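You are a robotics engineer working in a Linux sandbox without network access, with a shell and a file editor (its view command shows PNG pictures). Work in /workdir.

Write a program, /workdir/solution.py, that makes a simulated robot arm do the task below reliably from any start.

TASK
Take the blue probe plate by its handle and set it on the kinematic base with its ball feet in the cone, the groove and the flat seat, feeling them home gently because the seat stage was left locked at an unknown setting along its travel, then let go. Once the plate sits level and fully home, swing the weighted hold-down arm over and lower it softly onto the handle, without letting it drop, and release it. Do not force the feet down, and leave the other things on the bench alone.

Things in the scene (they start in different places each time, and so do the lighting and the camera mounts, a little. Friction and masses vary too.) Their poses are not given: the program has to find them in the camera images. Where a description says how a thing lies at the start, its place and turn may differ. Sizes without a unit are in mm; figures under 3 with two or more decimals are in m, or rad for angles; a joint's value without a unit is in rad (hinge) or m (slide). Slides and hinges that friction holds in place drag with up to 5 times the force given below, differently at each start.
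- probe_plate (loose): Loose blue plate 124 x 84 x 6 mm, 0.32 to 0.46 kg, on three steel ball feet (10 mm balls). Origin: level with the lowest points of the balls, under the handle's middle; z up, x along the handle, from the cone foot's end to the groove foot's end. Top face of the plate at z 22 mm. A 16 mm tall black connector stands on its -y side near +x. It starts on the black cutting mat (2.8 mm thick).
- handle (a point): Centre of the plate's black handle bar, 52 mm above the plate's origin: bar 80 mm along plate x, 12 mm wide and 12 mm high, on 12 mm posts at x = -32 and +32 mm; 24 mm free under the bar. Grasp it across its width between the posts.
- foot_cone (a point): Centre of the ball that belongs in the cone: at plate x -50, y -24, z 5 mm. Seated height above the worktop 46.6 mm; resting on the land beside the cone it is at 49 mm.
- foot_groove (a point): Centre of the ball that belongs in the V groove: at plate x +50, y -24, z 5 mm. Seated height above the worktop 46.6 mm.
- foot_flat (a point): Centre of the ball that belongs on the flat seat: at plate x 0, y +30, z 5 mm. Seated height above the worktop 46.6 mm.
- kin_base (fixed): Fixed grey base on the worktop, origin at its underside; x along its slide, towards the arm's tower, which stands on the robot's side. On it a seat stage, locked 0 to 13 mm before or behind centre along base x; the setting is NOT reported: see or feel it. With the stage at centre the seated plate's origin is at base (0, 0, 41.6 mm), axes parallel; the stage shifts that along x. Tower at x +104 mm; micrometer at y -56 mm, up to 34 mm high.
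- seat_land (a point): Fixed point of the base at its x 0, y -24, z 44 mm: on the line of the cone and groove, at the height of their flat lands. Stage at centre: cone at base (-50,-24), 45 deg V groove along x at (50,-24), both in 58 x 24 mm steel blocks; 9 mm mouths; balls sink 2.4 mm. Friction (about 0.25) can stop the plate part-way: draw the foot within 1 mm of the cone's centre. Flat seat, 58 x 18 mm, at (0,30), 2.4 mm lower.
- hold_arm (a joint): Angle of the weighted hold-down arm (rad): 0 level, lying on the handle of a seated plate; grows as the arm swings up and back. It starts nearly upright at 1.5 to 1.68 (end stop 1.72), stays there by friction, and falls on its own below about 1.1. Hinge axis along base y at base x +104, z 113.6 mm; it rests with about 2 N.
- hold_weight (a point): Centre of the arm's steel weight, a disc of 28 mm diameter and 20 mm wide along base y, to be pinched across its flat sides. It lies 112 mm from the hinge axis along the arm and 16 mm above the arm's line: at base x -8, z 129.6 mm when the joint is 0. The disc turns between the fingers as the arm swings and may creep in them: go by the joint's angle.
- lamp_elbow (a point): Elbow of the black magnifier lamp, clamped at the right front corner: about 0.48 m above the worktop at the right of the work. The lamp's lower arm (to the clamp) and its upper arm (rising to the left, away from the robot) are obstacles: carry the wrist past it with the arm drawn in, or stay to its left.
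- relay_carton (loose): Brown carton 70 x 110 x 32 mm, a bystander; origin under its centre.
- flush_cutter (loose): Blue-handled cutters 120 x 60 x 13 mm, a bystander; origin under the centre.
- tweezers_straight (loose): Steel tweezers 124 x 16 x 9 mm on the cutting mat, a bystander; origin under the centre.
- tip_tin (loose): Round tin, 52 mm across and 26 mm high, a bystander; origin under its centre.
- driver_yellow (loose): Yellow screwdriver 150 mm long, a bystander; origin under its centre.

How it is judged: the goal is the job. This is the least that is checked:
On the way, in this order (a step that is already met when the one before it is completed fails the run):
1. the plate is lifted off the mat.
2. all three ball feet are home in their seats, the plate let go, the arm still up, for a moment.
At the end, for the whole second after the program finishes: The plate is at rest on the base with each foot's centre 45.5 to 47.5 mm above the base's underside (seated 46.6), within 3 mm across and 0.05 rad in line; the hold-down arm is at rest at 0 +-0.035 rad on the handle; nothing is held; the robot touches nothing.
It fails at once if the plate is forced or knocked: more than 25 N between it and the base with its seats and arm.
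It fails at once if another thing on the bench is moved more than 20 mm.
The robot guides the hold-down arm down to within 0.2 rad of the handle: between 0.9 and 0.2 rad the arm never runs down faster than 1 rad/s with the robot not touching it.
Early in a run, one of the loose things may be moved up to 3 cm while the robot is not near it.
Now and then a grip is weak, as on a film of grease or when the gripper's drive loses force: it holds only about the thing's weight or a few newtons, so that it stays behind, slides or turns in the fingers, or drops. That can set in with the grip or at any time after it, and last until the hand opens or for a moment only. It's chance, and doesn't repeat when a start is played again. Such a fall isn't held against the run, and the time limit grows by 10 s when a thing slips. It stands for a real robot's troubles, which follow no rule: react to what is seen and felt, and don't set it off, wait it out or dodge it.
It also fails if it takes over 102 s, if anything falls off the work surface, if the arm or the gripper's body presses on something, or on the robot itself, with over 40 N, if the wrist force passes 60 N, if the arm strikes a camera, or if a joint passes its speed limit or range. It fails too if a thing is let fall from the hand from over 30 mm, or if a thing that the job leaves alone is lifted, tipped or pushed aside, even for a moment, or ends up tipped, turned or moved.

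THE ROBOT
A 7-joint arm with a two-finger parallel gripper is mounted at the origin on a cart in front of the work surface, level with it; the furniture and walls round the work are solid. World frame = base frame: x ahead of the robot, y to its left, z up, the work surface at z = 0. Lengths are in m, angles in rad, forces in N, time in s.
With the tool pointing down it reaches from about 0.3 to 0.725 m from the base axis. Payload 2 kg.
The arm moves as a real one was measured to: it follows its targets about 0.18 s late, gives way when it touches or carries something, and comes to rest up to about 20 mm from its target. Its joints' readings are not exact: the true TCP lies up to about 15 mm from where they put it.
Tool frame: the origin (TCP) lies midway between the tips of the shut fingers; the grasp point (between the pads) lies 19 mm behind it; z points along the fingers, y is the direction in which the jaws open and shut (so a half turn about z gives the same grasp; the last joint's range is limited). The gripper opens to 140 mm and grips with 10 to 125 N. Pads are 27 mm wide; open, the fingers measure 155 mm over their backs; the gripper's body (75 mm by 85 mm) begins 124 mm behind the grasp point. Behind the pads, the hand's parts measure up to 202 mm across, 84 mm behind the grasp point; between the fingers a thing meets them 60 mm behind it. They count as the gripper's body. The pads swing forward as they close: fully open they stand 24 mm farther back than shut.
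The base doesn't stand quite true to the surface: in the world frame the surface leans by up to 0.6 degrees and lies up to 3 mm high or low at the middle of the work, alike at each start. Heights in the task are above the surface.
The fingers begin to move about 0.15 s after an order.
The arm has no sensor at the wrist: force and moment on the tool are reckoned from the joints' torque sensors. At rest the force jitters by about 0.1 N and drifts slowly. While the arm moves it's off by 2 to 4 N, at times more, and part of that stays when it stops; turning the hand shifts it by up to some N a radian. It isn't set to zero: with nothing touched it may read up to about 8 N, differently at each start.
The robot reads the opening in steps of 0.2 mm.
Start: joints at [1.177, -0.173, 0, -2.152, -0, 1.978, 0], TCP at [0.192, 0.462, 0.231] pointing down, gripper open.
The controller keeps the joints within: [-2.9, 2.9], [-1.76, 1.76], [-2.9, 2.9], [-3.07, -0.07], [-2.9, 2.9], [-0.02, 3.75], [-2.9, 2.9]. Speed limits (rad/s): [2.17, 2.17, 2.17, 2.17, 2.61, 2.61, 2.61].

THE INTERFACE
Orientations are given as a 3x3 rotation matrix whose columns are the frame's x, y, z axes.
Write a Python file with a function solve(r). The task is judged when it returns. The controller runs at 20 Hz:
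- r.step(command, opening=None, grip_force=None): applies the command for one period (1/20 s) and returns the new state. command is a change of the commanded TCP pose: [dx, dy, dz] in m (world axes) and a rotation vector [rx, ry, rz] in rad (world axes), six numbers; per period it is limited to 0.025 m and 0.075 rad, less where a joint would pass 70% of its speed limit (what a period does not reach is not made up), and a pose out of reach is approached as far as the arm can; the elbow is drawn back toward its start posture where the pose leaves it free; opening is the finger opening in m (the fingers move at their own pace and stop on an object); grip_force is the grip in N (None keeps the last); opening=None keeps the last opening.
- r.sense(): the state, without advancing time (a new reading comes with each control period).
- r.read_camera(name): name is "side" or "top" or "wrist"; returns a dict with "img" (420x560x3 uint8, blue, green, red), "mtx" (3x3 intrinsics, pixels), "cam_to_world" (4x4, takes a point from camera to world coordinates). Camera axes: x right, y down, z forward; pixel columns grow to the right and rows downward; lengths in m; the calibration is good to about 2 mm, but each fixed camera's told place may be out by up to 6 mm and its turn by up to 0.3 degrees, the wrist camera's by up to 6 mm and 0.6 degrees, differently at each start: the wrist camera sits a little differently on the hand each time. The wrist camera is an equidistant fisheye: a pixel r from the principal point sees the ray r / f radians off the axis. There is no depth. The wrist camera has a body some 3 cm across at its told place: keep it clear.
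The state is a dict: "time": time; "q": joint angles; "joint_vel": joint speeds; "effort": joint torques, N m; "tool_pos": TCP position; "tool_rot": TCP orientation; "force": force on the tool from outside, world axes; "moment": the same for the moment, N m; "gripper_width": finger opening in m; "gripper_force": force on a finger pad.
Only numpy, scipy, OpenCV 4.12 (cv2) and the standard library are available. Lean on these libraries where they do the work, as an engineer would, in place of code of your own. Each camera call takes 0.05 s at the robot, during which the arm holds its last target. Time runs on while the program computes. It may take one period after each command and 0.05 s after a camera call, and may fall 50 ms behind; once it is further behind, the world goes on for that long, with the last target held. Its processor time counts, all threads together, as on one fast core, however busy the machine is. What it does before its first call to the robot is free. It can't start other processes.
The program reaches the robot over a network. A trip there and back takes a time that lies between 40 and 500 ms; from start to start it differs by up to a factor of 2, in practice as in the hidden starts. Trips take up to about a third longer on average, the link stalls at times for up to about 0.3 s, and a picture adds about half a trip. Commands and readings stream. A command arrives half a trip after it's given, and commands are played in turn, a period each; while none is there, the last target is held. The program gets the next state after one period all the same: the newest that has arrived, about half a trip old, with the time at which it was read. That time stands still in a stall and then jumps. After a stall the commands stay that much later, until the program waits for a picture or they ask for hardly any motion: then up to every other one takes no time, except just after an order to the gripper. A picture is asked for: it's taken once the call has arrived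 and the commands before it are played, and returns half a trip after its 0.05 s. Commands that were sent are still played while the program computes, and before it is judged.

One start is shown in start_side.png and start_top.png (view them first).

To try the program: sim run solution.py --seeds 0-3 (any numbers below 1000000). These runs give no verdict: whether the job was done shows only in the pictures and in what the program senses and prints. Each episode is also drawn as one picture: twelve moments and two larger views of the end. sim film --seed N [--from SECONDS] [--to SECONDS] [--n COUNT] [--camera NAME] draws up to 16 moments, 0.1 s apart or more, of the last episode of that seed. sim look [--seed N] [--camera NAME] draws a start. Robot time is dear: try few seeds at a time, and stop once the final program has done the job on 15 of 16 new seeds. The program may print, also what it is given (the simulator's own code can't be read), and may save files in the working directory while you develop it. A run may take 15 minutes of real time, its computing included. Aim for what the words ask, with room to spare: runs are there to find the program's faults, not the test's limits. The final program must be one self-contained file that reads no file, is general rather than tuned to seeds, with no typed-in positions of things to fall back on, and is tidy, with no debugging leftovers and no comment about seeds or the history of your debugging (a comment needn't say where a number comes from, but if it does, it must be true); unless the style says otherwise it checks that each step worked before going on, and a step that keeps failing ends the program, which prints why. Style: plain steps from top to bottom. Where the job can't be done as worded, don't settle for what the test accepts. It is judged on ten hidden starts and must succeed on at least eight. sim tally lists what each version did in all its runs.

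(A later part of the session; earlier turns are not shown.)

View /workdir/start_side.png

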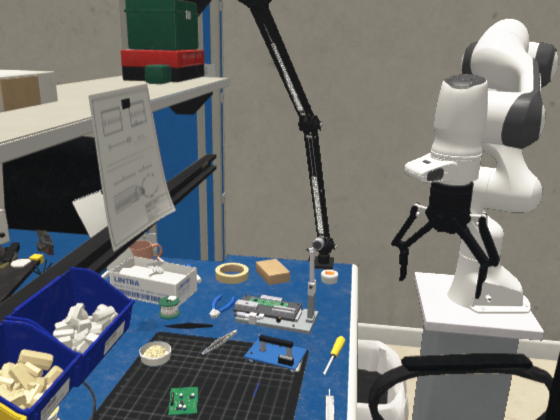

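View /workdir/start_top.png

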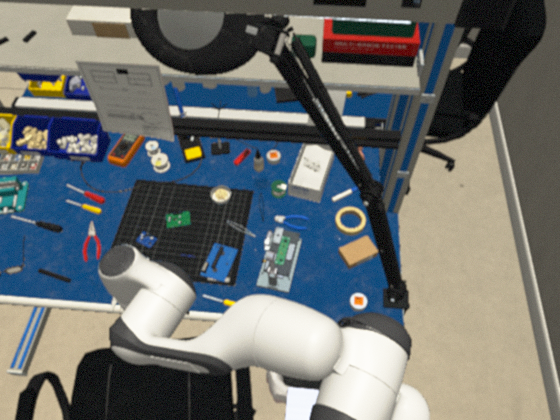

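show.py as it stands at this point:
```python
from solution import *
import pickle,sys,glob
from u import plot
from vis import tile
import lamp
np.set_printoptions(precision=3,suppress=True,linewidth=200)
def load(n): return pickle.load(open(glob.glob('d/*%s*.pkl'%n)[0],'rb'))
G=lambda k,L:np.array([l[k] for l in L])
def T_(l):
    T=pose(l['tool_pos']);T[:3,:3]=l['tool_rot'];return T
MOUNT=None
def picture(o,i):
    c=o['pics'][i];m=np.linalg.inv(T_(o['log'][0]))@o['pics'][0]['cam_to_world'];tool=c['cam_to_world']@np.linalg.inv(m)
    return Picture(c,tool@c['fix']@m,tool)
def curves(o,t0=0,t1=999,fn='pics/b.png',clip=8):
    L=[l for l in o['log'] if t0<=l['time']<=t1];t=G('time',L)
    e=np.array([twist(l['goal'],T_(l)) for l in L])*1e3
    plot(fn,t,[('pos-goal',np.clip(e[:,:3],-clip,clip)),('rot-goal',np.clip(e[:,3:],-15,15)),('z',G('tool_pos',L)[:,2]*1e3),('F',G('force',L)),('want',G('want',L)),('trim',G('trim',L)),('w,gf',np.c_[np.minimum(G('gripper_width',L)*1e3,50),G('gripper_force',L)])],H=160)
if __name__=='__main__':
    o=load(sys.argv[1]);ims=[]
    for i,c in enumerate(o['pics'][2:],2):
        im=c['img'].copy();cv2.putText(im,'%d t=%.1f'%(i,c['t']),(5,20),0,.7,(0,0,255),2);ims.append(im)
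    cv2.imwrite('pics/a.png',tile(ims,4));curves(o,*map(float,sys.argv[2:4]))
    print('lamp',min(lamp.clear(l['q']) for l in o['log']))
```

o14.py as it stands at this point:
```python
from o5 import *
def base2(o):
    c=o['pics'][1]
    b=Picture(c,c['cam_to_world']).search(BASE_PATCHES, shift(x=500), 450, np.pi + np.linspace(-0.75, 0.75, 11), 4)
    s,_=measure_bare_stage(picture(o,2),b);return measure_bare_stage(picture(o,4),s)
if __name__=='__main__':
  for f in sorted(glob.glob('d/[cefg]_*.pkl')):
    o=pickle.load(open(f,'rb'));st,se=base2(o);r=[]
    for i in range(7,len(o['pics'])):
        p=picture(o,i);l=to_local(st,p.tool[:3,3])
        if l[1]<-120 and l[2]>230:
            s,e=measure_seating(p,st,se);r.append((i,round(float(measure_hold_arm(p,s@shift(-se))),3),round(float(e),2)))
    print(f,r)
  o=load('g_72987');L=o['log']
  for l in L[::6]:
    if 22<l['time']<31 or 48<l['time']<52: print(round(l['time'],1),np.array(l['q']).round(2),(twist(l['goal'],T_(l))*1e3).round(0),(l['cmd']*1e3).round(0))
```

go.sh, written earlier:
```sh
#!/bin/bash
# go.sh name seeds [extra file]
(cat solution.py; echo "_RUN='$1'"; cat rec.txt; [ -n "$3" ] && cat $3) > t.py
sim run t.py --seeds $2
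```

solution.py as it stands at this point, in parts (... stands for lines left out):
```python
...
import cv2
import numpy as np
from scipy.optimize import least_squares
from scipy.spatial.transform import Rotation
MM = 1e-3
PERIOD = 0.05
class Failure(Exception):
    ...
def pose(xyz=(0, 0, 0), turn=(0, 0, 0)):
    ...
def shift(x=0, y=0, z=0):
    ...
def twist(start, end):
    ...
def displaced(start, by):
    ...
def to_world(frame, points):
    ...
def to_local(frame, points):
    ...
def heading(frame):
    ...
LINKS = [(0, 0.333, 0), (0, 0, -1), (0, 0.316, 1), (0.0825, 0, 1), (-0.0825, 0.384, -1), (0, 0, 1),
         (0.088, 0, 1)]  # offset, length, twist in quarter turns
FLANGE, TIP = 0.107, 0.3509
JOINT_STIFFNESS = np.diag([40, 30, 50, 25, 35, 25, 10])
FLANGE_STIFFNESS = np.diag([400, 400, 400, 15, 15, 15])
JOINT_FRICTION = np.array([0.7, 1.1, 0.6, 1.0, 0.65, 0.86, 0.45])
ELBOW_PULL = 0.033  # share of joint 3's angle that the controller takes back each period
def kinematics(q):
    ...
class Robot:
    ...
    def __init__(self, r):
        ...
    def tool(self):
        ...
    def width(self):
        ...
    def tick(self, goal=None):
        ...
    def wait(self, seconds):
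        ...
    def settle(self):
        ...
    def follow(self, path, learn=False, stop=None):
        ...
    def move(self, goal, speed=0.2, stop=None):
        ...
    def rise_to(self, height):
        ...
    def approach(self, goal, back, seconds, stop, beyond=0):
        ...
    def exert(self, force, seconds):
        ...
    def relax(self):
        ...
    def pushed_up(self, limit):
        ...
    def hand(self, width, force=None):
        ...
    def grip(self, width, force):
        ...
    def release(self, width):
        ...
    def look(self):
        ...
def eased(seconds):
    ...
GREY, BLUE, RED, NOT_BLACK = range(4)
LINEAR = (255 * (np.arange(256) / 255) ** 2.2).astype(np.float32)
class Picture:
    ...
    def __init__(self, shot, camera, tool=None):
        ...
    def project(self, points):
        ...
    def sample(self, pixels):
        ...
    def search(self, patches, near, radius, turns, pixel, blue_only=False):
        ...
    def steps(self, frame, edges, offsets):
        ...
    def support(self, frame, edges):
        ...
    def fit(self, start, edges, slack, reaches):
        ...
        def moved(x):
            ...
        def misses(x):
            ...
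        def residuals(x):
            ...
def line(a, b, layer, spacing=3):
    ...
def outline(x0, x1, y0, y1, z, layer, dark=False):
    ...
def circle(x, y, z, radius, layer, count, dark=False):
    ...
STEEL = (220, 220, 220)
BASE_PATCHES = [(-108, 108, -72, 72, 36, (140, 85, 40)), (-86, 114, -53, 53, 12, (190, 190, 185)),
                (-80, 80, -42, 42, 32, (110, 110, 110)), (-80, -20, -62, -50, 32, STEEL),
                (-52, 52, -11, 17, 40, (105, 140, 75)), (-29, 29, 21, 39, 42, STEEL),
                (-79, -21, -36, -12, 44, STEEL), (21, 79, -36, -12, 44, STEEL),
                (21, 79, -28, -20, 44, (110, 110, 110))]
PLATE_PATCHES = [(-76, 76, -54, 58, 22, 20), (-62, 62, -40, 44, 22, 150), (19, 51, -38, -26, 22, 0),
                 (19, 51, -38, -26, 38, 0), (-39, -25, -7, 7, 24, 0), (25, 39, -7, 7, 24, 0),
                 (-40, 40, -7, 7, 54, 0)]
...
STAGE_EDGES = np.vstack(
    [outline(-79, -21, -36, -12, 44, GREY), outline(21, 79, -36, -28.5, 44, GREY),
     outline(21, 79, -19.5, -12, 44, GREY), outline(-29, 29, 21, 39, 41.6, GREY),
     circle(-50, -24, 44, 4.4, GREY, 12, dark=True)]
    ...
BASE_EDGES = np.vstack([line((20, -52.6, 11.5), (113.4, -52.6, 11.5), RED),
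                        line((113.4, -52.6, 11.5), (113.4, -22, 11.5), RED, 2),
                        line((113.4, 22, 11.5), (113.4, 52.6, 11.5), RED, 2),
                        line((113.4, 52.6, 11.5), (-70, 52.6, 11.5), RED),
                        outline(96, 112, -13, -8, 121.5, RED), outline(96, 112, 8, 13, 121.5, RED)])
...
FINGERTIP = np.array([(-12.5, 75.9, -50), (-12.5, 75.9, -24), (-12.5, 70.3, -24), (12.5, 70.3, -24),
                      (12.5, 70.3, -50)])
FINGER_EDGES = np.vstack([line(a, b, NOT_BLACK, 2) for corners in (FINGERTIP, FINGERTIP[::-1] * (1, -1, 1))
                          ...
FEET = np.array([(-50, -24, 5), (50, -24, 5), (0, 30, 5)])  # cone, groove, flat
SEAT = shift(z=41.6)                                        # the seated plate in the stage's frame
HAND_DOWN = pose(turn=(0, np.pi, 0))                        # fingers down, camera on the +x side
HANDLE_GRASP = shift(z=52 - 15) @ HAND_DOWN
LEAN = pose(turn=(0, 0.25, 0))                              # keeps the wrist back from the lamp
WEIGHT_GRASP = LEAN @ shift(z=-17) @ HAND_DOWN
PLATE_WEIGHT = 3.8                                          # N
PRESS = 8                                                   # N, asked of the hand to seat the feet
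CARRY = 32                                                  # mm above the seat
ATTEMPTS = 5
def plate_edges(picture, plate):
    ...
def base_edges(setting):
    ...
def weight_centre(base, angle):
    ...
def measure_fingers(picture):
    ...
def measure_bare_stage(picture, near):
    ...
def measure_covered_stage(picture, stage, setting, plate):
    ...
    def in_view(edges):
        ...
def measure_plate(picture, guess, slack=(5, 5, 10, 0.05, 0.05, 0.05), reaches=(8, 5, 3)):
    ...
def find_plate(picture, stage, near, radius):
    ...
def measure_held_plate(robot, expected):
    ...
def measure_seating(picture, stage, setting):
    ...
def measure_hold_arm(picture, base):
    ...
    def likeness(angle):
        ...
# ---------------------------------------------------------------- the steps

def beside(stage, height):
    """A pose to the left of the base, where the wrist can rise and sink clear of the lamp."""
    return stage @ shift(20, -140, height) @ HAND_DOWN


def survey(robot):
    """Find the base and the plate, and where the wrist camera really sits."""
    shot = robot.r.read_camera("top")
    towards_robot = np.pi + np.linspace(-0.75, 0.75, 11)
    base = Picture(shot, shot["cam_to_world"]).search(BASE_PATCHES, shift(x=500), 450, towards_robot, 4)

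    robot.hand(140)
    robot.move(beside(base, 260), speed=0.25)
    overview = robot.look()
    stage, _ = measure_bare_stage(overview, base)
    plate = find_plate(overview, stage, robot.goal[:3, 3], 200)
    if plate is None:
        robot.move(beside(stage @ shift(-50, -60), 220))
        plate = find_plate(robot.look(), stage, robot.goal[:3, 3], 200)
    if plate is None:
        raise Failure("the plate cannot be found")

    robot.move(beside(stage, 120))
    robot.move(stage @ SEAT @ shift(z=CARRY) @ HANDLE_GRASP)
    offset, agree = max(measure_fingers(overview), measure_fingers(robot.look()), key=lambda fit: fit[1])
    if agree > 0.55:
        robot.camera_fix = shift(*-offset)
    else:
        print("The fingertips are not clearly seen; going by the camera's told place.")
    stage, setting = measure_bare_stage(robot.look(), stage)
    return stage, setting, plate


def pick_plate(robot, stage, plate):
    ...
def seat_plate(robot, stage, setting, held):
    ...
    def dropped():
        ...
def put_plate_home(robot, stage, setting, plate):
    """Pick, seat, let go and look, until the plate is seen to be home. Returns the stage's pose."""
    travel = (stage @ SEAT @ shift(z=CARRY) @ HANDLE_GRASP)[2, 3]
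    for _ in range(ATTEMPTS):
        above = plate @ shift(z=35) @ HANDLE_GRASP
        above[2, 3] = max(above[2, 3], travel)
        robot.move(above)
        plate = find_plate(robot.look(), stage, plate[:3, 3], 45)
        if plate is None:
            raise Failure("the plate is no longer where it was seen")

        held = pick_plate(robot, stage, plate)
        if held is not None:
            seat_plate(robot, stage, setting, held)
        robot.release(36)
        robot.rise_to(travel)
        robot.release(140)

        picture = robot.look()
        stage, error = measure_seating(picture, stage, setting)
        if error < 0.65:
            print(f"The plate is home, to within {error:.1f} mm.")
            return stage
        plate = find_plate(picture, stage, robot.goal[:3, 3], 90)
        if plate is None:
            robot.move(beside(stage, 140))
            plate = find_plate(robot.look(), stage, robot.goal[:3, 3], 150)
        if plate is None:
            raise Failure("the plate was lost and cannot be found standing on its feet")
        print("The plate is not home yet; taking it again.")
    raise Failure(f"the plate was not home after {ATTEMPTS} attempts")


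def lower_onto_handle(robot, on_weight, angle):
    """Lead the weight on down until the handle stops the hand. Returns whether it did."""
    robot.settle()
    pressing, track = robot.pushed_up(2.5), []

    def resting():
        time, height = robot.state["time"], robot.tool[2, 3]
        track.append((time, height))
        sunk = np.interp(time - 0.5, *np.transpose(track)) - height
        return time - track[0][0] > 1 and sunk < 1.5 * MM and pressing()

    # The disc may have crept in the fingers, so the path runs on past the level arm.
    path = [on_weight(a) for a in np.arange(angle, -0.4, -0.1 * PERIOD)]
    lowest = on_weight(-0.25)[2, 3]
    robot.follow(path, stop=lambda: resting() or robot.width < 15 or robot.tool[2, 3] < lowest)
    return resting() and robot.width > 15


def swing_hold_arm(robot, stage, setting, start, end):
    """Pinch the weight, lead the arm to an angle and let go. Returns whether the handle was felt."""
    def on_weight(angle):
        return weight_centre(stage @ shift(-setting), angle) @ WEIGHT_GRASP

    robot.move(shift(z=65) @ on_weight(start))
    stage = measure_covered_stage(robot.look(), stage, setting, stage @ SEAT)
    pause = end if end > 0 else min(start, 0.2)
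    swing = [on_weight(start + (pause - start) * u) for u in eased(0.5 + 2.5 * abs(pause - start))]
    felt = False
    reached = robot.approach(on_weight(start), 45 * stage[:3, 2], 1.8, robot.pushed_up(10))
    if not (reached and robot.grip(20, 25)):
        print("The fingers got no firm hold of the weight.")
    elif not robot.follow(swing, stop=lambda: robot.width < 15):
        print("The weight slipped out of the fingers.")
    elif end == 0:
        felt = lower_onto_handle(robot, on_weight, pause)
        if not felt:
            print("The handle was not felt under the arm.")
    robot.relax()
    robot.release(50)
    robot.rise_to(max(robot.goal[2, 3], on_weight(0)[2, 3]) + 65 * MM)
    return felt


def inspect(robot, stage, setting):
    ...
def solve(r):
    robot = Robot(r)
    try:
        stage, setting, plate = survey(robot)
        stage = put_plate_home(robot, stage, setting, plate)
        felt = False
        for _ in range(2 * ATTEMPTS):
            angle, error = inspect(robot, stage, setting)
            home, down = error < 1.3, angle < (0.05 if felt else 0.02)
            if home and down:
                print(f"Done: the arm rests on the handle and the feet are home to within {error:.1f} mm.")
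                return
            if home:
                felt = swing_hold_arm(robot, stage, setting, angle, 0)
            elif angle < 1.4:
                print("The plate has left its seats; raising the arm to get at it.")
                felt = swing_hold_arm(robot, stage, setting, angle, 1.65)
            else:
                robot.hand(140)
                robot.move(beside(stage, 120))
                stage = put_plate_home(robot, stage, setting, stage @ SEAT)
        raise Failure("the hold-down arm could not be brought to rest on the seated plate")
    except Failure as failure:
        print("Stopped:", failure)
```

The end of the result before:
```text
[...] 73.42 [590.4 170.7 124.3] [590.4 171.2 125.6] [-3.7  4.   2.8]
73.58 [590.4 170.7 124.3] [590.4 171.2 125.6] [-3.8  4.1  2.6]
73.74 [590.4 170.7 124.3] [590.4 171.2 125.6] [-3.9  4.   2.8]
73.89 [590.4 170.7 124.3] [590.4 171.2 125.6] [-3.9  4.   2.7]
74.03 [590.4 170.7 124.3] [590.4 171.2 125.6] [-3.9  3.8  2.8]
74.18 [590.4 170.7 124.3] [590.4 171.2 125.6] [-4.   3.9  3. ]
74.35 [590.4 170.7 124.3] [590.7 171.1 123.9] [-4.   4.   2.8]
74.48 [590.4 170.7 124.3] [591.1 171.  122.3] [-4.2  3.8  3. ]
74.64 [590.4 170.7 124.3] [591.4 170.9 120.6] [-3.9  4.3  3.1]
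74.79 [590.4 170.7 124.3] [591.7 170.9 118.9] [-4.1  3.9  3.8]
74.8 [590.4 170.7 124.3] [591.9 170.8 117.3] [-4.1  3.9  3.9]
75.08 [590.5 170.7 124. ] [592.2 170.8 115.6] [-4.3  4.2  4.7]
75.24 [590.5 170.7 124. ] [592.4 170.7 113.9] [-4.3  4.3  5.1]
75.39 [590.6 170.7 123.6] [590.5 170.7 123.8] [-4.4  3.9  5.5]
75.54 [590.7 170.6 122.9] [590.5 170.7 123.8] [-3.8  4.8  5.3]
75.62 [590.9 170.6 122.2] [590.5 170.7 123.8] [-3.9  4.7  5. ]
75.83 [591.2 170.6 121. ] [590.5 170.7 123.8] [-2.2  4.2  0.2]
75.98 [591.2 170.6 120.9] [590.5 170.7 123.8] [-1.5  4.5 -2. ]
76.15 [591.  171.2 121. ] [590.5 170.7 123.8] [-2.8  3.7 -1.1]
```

```bash
cd /workdir && python - <<'E'
s=open('solution.py').read()
def rep(a,b):
    global s
    assert s.count(a)==1,a
    s=s.replace(a,b)
rep('''def survey(robot):''','''def as_gripped(plate):
    """The hand follows only half of a leaning plate's roll; the closing fingers take out the rest."""
    roll = np.arctan2(plate[2, 1], plate[2, 2])
    return plate @ shift(z=52) @ pose(turn=(-roll / 2, 0, 0)) @ shift(z=-52)


def survey(robot):''')
rep("above = plate @ shift(z=35) @ HANDLE_GRASP","above = as_gripped(plate) @ shift(z=35) @ HANDLE_GRASP")
rep("held = pick_plate(robot, stage, plate)","held = pick_plate(robot, stage, as_gripped(plate))")
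rep('''    pressing, track = robot.pushed_up(2.5), []
''','''    pressing, straining, track = robot.pushed_up(2.5), robot.pushed_up(7), []
''')
rep('''        return time - track[0][0] > 1 and sunk < 1.5 * MM and pressing()
''','''        under_way = track[0][1] - height > 3 * MM  # until then it may be friction that resists
        return straining() or (under_way and sunk < 1.5 * MM and pressing())
''')
rep('''    """Pinch the weight, lead the arm to an angle and let go. Returns whether the handle was felt."""''',
    '''    """Pinch the weight, lead the arm to an angle and let go."""''')
rep('''    felt = False
    reached''','''    reached''')
rep('''    elif end == 0:
        felt = lower_onto_handle(robot, on_weight, pause)
        if not felt:
            print("The handle was not felt under the arm.")
''','''    elif end == 0 and not lower_onto_handle(robot, on_weight, pause):
        print("The handle was not felt under the arm.")
''')
rep('''+ 65 * MM)
    return felt
''','''+ 65 * MM)
''')
rep('''        felt = False
        for _ in range(2 * ATTEMPTS):''','''        for _ in range(ATTEMPTS + 1):''')
rep("angle < (0.05 if felt else 0.02)","angle < 0.02")
rep("felt = swing_hold_arm(robot, stage, setting, angle, 0)","swing_hold_arm(robot, stage, setting, angle, 0)")
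rep("felt = swing_hold_arm(robot, stage, setting, angle, 1.65)","swing_hold_arm(robot, stage, setting, angle, 1.65)")
open('solution.py','w').write(s)
E
grep -n felt solution.py; ./go.sh h 2,4 x3.txt
```

```text
703:        print("The handle was not felt under the arm.")
seed 2: ran (85.83 s, 1.89 s of it while the program computed)
  peaks (forces smoothed over 0.04 s; joint_speed as a share of its limit): {'wrist_N': 14.65, 'joint_speed': 0.5}
  printed:
    8.5 [4] PLAN {'carry': 85}
    15.1 [5] The fingers got no firm hold of the handle.
    17.9 [6] The plate is not home yet; taking it again.
    26.6 [8] DROP
    28.3 [9] The plate slipped out of the fingers on the way.
    31.1 [10] The plate is not home yet; taking it again.
    38.0 [11] The fingers got no firm hold of the handle.
    40.8 [12] The plate is not home yet; taking it again.
    61.5 [16] The plate is home, to within 0.1 mm.
    84.4 [19] Done: the arm rests on the handle and the feet are home to within 0.3 mm.
    saved h_72987
seed 4: ran (69.98 s, 0.58 s of it while the program computed)
  peaks (forces smoothed over 0.04 s; joint_speed as a share of its limit): {'wrist_N': 10.96, 'joint_speed': 0.48}
  printed:
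    7.8 [4] PLAN {'arm': 40}
    29.4 [8] The plate is home, to within 0.1 mm.
    42.1 [10] DROP ARM
    50.0 [10] The handle was not felt under the arm.
    68.6 [13] Done: the arm rests on the handle and the feet are home to within 0.3 mm.
    saved h_04180
seed 2 drawn, picture: /workdir/pics/film_27_2.png
seed 4 drawn, picture: /workdir/pics/film_27_4.png
2 run
```

```bash
cd /workdir && python show.py h_04180 54 69 && cp pics/b.png pics/b4.png && python show.py h_72987 10 62; sed -i 's/\[cefg\]_/[h]_/; s/g_72987/h_72987/; s/22<l\[.time.\]<31 or 48<l\[.time.\]<52/31<l["time"]<52/; s/L\[::6\]/L[::14]/' o14.py; python o14.py
```

View /workdir/pics/b.png

View /workdir/pics/b4.png

```text
lamp 0.0366041946456402
lamp 0.03760029112828413
d/h_04180.pkl [(9, 1.552, 0.22), (11, 0.088, 0.15), (13, -0.0, 0.32)]
d/h_72987.pkl [(17, 1.624, 0.11), (19, -0.0, 0.34)]
31.7 [ 0.43  0.25 -0.02 -1.94 -0.03  2.18  0.72] [  0. -32.   1. 137.  63. 160.] [  0.   5.   0. -22. -11. -26.]
32.4 [ 0.69  0.42 -0.04 -1.68 -0.3   1.95  1.39] [-11. -14.   1.  77.  44.  91.] [-0.  1. -0. -1. -0. -2.]
33.1 [ 0.76  0.55 -0.08 -1.51 -0.33  1.85  1.52] [-1.  3. -2.  3.  3. -0.] [ 0.  0. -0.  0.  0. -0.]
34.4 [ 0.78  0.55 -0.09 -1.51 -0.33  1.85  1.52] [ 1.  4. 17. -0. -8.  0.] [-0. -0. -3. -0.  1.  0.]
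35.1 [ 0.78  0.57 -0.1  -1.55 -0.33  1.9   1.52] [ 1.  4.  7. -2.  0.  6.] [ 0. -0. -1. -0. -0.  0.]
35.8 [ 0.78  0.57 -0.11 -1.58 -0.33  1.94  1.53] [0. 3. 6. 2. 2. 2.] [-0. -0. -1. -0. -0. -0.]
36.5 [ 0.78  0.58 -0.12 -1.6  -0.33  1.96  1.54] [-1.  0.  1.  2.  3. -3.] [-2. -2.  1. -7.  5. -3.]
37.2 [ 0.78  0.58 -0.13 -1.61 -0.33  1.97  1.54] [-1. -1. -1. -1.  1. -3.] [ 0. -0.  0. -0. -0.  0.]
37.9 [ 0.79  0.58 -0.13 -1.61 -0.33  1.97  1.54] [-1. -1. -0. -3.  0. -3.] [ 0. -0.  0. -0. -0.  0.]
38.5 [ 0.79  0.58 -0.13 -1.61 -0.33  1.97  1.54] [-1. -2. -4. -4. -0. -4.] [-0.  1.  4.  5.  7.  5.]
39.3 [ 0.79  0.54 -0.13 -1.56 -0.32  1.88  1.51] [ -1.   1. -14.  -2.   4.  -9.] [ 0. -0. -0.  1.  1. -1.]
40.0 [ 0.79  0.51 -0.13 -1.56 -0.31  1.86  1.5 ] [-3.  2.  3.  5.  5. -8.] [ 0. -0.  0. -0. -0.  0.]
41.2 [ 0.79  0.52 -0.13 -1.56 -0.31  1.86  1.5 ] [ -1. -11.   2.   3.   8.  -2.] [-0.  1. -0.  0. -0. -1.]
41.9 [ 0.81  0.54 -0.13 -1.52 -0.31  1.85  1.52] [-4.  2. -1.  2.  5. -7.] [ 0.  0. -0.  0. -0.  0.]
43.1 [ 0.81  0.55 -0.14 -1.54 -0.31  1.88  1.52] [ -4.   4.  10.   7.   2. -14.] [-0. -0. -1.  0.  0. -0.]
43.8 [ 0.81  0.57 -0.15 -1.57 -0.31  1.92  1.53] [-2.  3.  7.  1.  2. -5.] [ 0. -0. -1.  0. -0.  0.]
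44.5 [ 0.8   0.57 -0.15 -1.59 -0.32  1.95  1.53] [ 0.  1.  7. -1.  0.  1.] [-0.  0. -1.  1.  1.  0.]
45.2 [ 0.8   0.58 -0.15 -1.61 -0.32  1.98  1.53] [ 0. -0. -1. -0. -0.  4.] [-0.  0. -0.  0. -0.  0.]
45.9 [ 0.8   0.58 -0.15 -1.61 -0.32  1.98  1.53] [ 0. -1. -1. -1. -0.  3.] [-0.  0. -0.  0. -0.  0.]
46.6 [ 0.8   0.58 -0.15 -1.61 -0.32  1.98  1.53] [ 0. -1. -9. -1. -0.  3.] [-0.  0.  3. -1. -1.  1.]
47.3 [ 0.8   0.55 -0.15 -1.58 -0.32  1.92  1.52] [  2.  -1. -22.  -4.  -1.  -1.] [-0. -0.  2.  0. -0.  0.]
48.3 [ 0.8   0.52 -0.15 -1.56 -0.32  1.88  1.51] [  2.   1.   1. -19.  -4. -14.] [ 1. -1. -2. 16. -3. 10.]
49.0 [ 0.72  0.39 -0.14 -1.77 -0.25  2.11  1.3 ] [  14.   26.   -5. -195.  -27. -163.] [ 0. -3.  0. 28.  1. 24.]
49.7 [ 0.46  0.16 -0.11 -2.12  0.19  2.41  0.51] [  4.  -0.  -0. -66.  -7. -55.] [-0.  0.  0.  0. -0.  0.]
50.4 [ 0.4   0.14 -0.08 -2.15  0.28  2.41  0.36] [  1.  -6.  -0. -10.  -2.   4.] [-0.  0.  0.  0.  0.  0.]
51.5 [ 0.38  0.15 -0.06 -2.14  0.28  2.4   0.36] [  0.  -4.   4.  -0. -11.   2.] [ 1.  1. -1.  6. -9.  4.]
```

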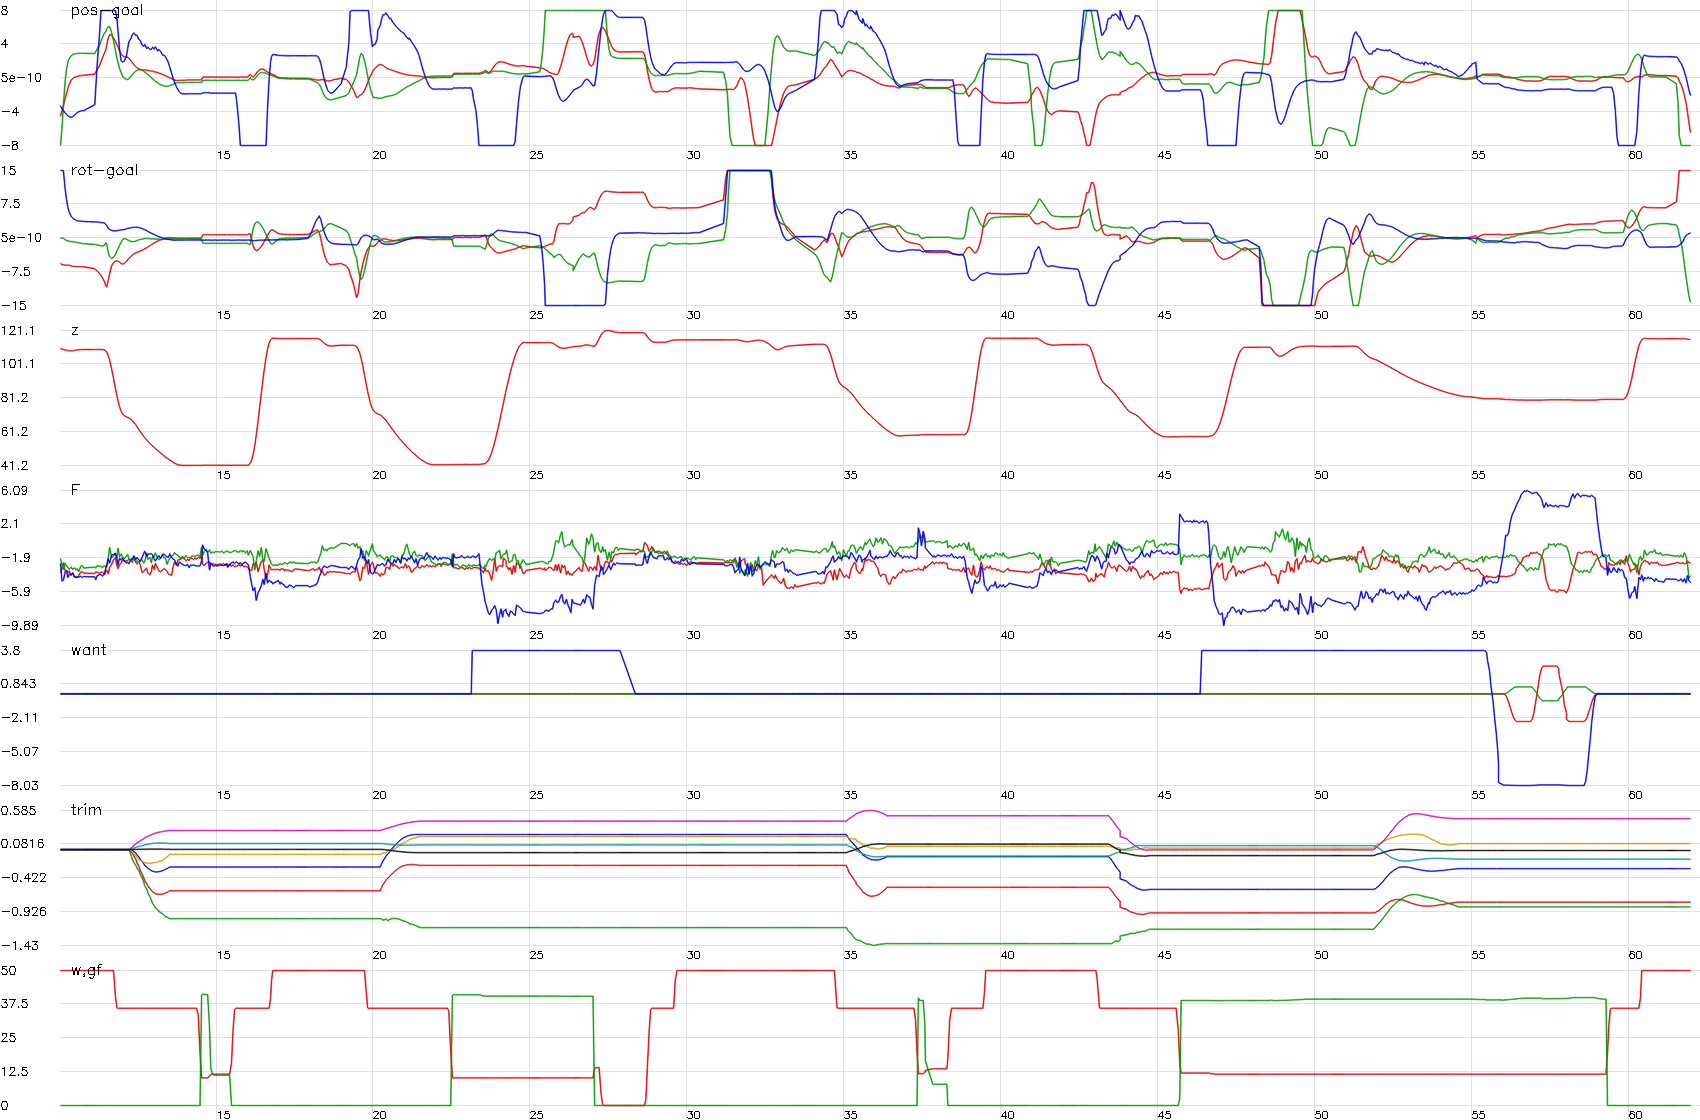

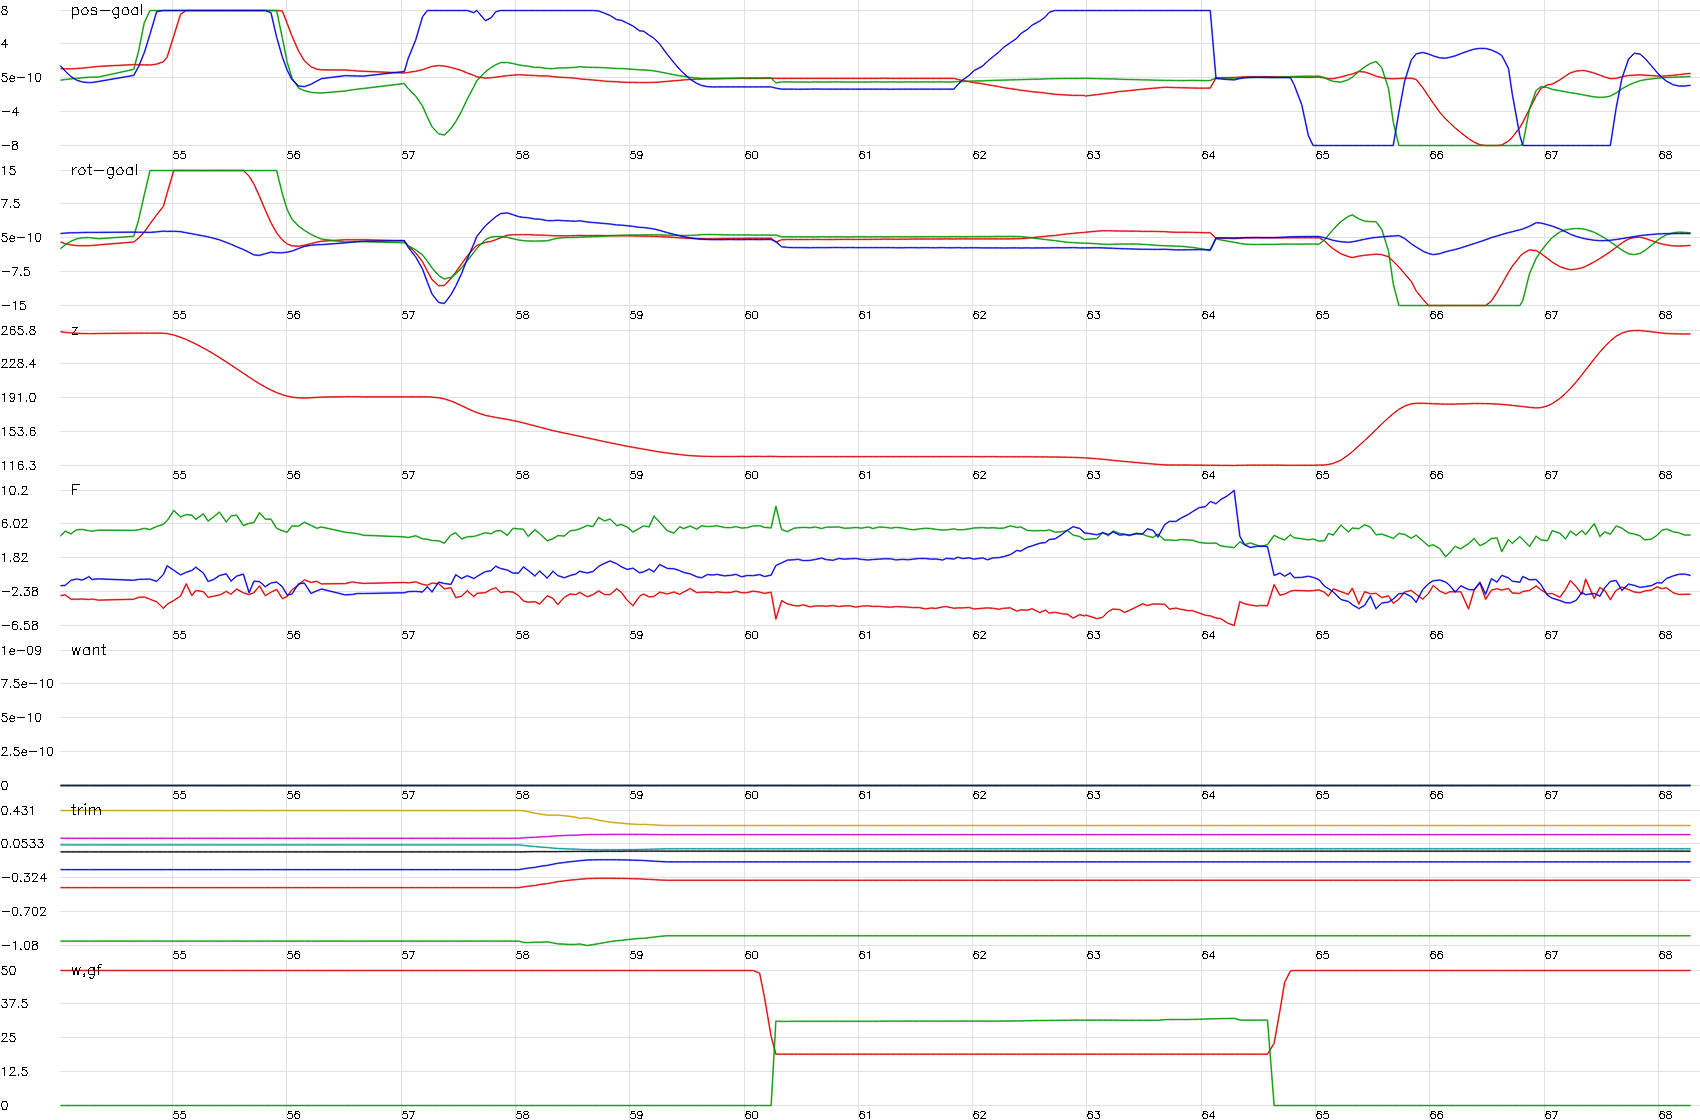

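```bash
cd /workdir && python - <<'E'
s=open('solution.py').read()
def rep(a,b,n=1):
    global s
    assert s.count(a)==n,a
    s=s.replace(a,b)
rep('''    """The hand follows only half of a leaning plate's roll; the closing fingers take out the rest."""''',
    '''    """The pose to take a plate by. If it leans, the arm's reach allows only half of its roll."""''')
rep("as_gripped","half_righted",3)
open('solution.py','w').write(s)
E
awk 'length>110{print FNR": "length}' solution.py; python -m pyflakes solution.py 2>/dev/null; sim run solution.py --seeds 14-21
```

```text
seed 14: ran (53.71 s, 0.1 s of it while the program computed)
  peaks (forces smoothed over 0.04 s; joint_speed as a share of its limit): {'wrist_N': 10.57, 'joint_speed': 0.49}
  printed:
    The plate is home, to within 0.1 mm.
    Done: the arm rests on the handle and the feet are home to within 0.5 mm.
seed 15: ran (56.45 s, 0.09 s of it while the program computed)
  peaks (forces smoothed over 0.04 s; joint_speed as a share of its limit): {'wrist_N': 11.17, 'joint_speed': 0.48}
  printed:
    The plate is home, to within 0.1 mm.
    Done: the arm rests on the handle and the feet are home to within 0.2 mm.
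seed 16: ran (53.48 s, 0.15 s of it while the program computed)
  peaks (forces smoothed over 0.04 s; joint_speed as a share of its limit): {'wrist_N': 12.22, 'joint_speed': 0.47}
  printed:
    The plate is home, to within 0.0 mm.
    Done: the arm rests on the handle and the feet are home to within 0.5 mm.
seed 17: ran (54.67 s, 0.09 s of it while the program computed)
  peaks (forces smoothed over 0.04 s; joint_speed as a share of its limit): {'wrist_N': 11.2, 'joint_speed': 0.47}
  printed:
    The plate is home, to within 0.2 mm.
    Done: the arm rests on the handle and the feet are home to within 0.7 mm.
seed 18: ran (54.74 s, 0.12 s of it while the program computed)
  peaks (forces smoothed over 0.04 s; joint_speed as a share of its limit): {'wrist_N': 12.4, 'joint_speed': 0.42}
  printed:
    The plate is home, to within 0.2 mm.
    Done: the arm rests on the handle and the feet are home to within 0.4 mm.
seed 19: stopped at 102.01 s: out of time (102.01 s, 0.23 s of it while the program computed)
  peaks (forces smoothed over 0.04 s; joint_speed as a share of its limit): {'wrist_N': 9.34, 'joint_speed': 0.33}
  printed:
    The plate is home, to within 0.2 mm.
    The plate is home, to within 0.1 mm.
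    The fingers got no firm hold of the handle.
    The plate is home, to within 0.1 mm.
    The plate is home, to within 0.1 mm.
seed 20: ran (52.4 s, 0.16 s of it while the program computed)
  peaks (forces smoothed over 0.04 s; joint_speed as a share of its limit): {'wrist_N': 9.65, 'joint_speed': 0.39}
  printed:
    The plate is home, to within 0.2 mm.
    Done: the arm rests on the handle and the feet are home to within 0.7 mm.
seed 21: ran (52.39 s, 0.09 s of it while the program computed)
  peaks (forces smoothed over 0.04 s; joint_speed as a share of its limit): {'wrist_N': 10.7, 'joint_speed': 0.45}
  printed:
    The plate is home, to within 0.1 mm.
    Done: the arm rests on the handle and the feet are home to within 0.5 mm.
seed 14 drawn, picture: /workdir/pics/film_35_14.png
seed 15 drawn, picture: /workdir/pics/film_35_15.png
seed 16 drawn, picture: /workdir/pics/film_35_16.png
seed 17 drawn, picture: /workdir/pics/film_35_17.png
seed 18 drawn, picture: /workdir/pics/film_35_18.png
seed 19 drawn, picture: /workdir/pics/film_35_19.png
seed 20 drawn, picture: /workdir/pics/film_35_20.png
seed 21 drawn, picture: /workdir/pics/film_35_21.png
8 run
```

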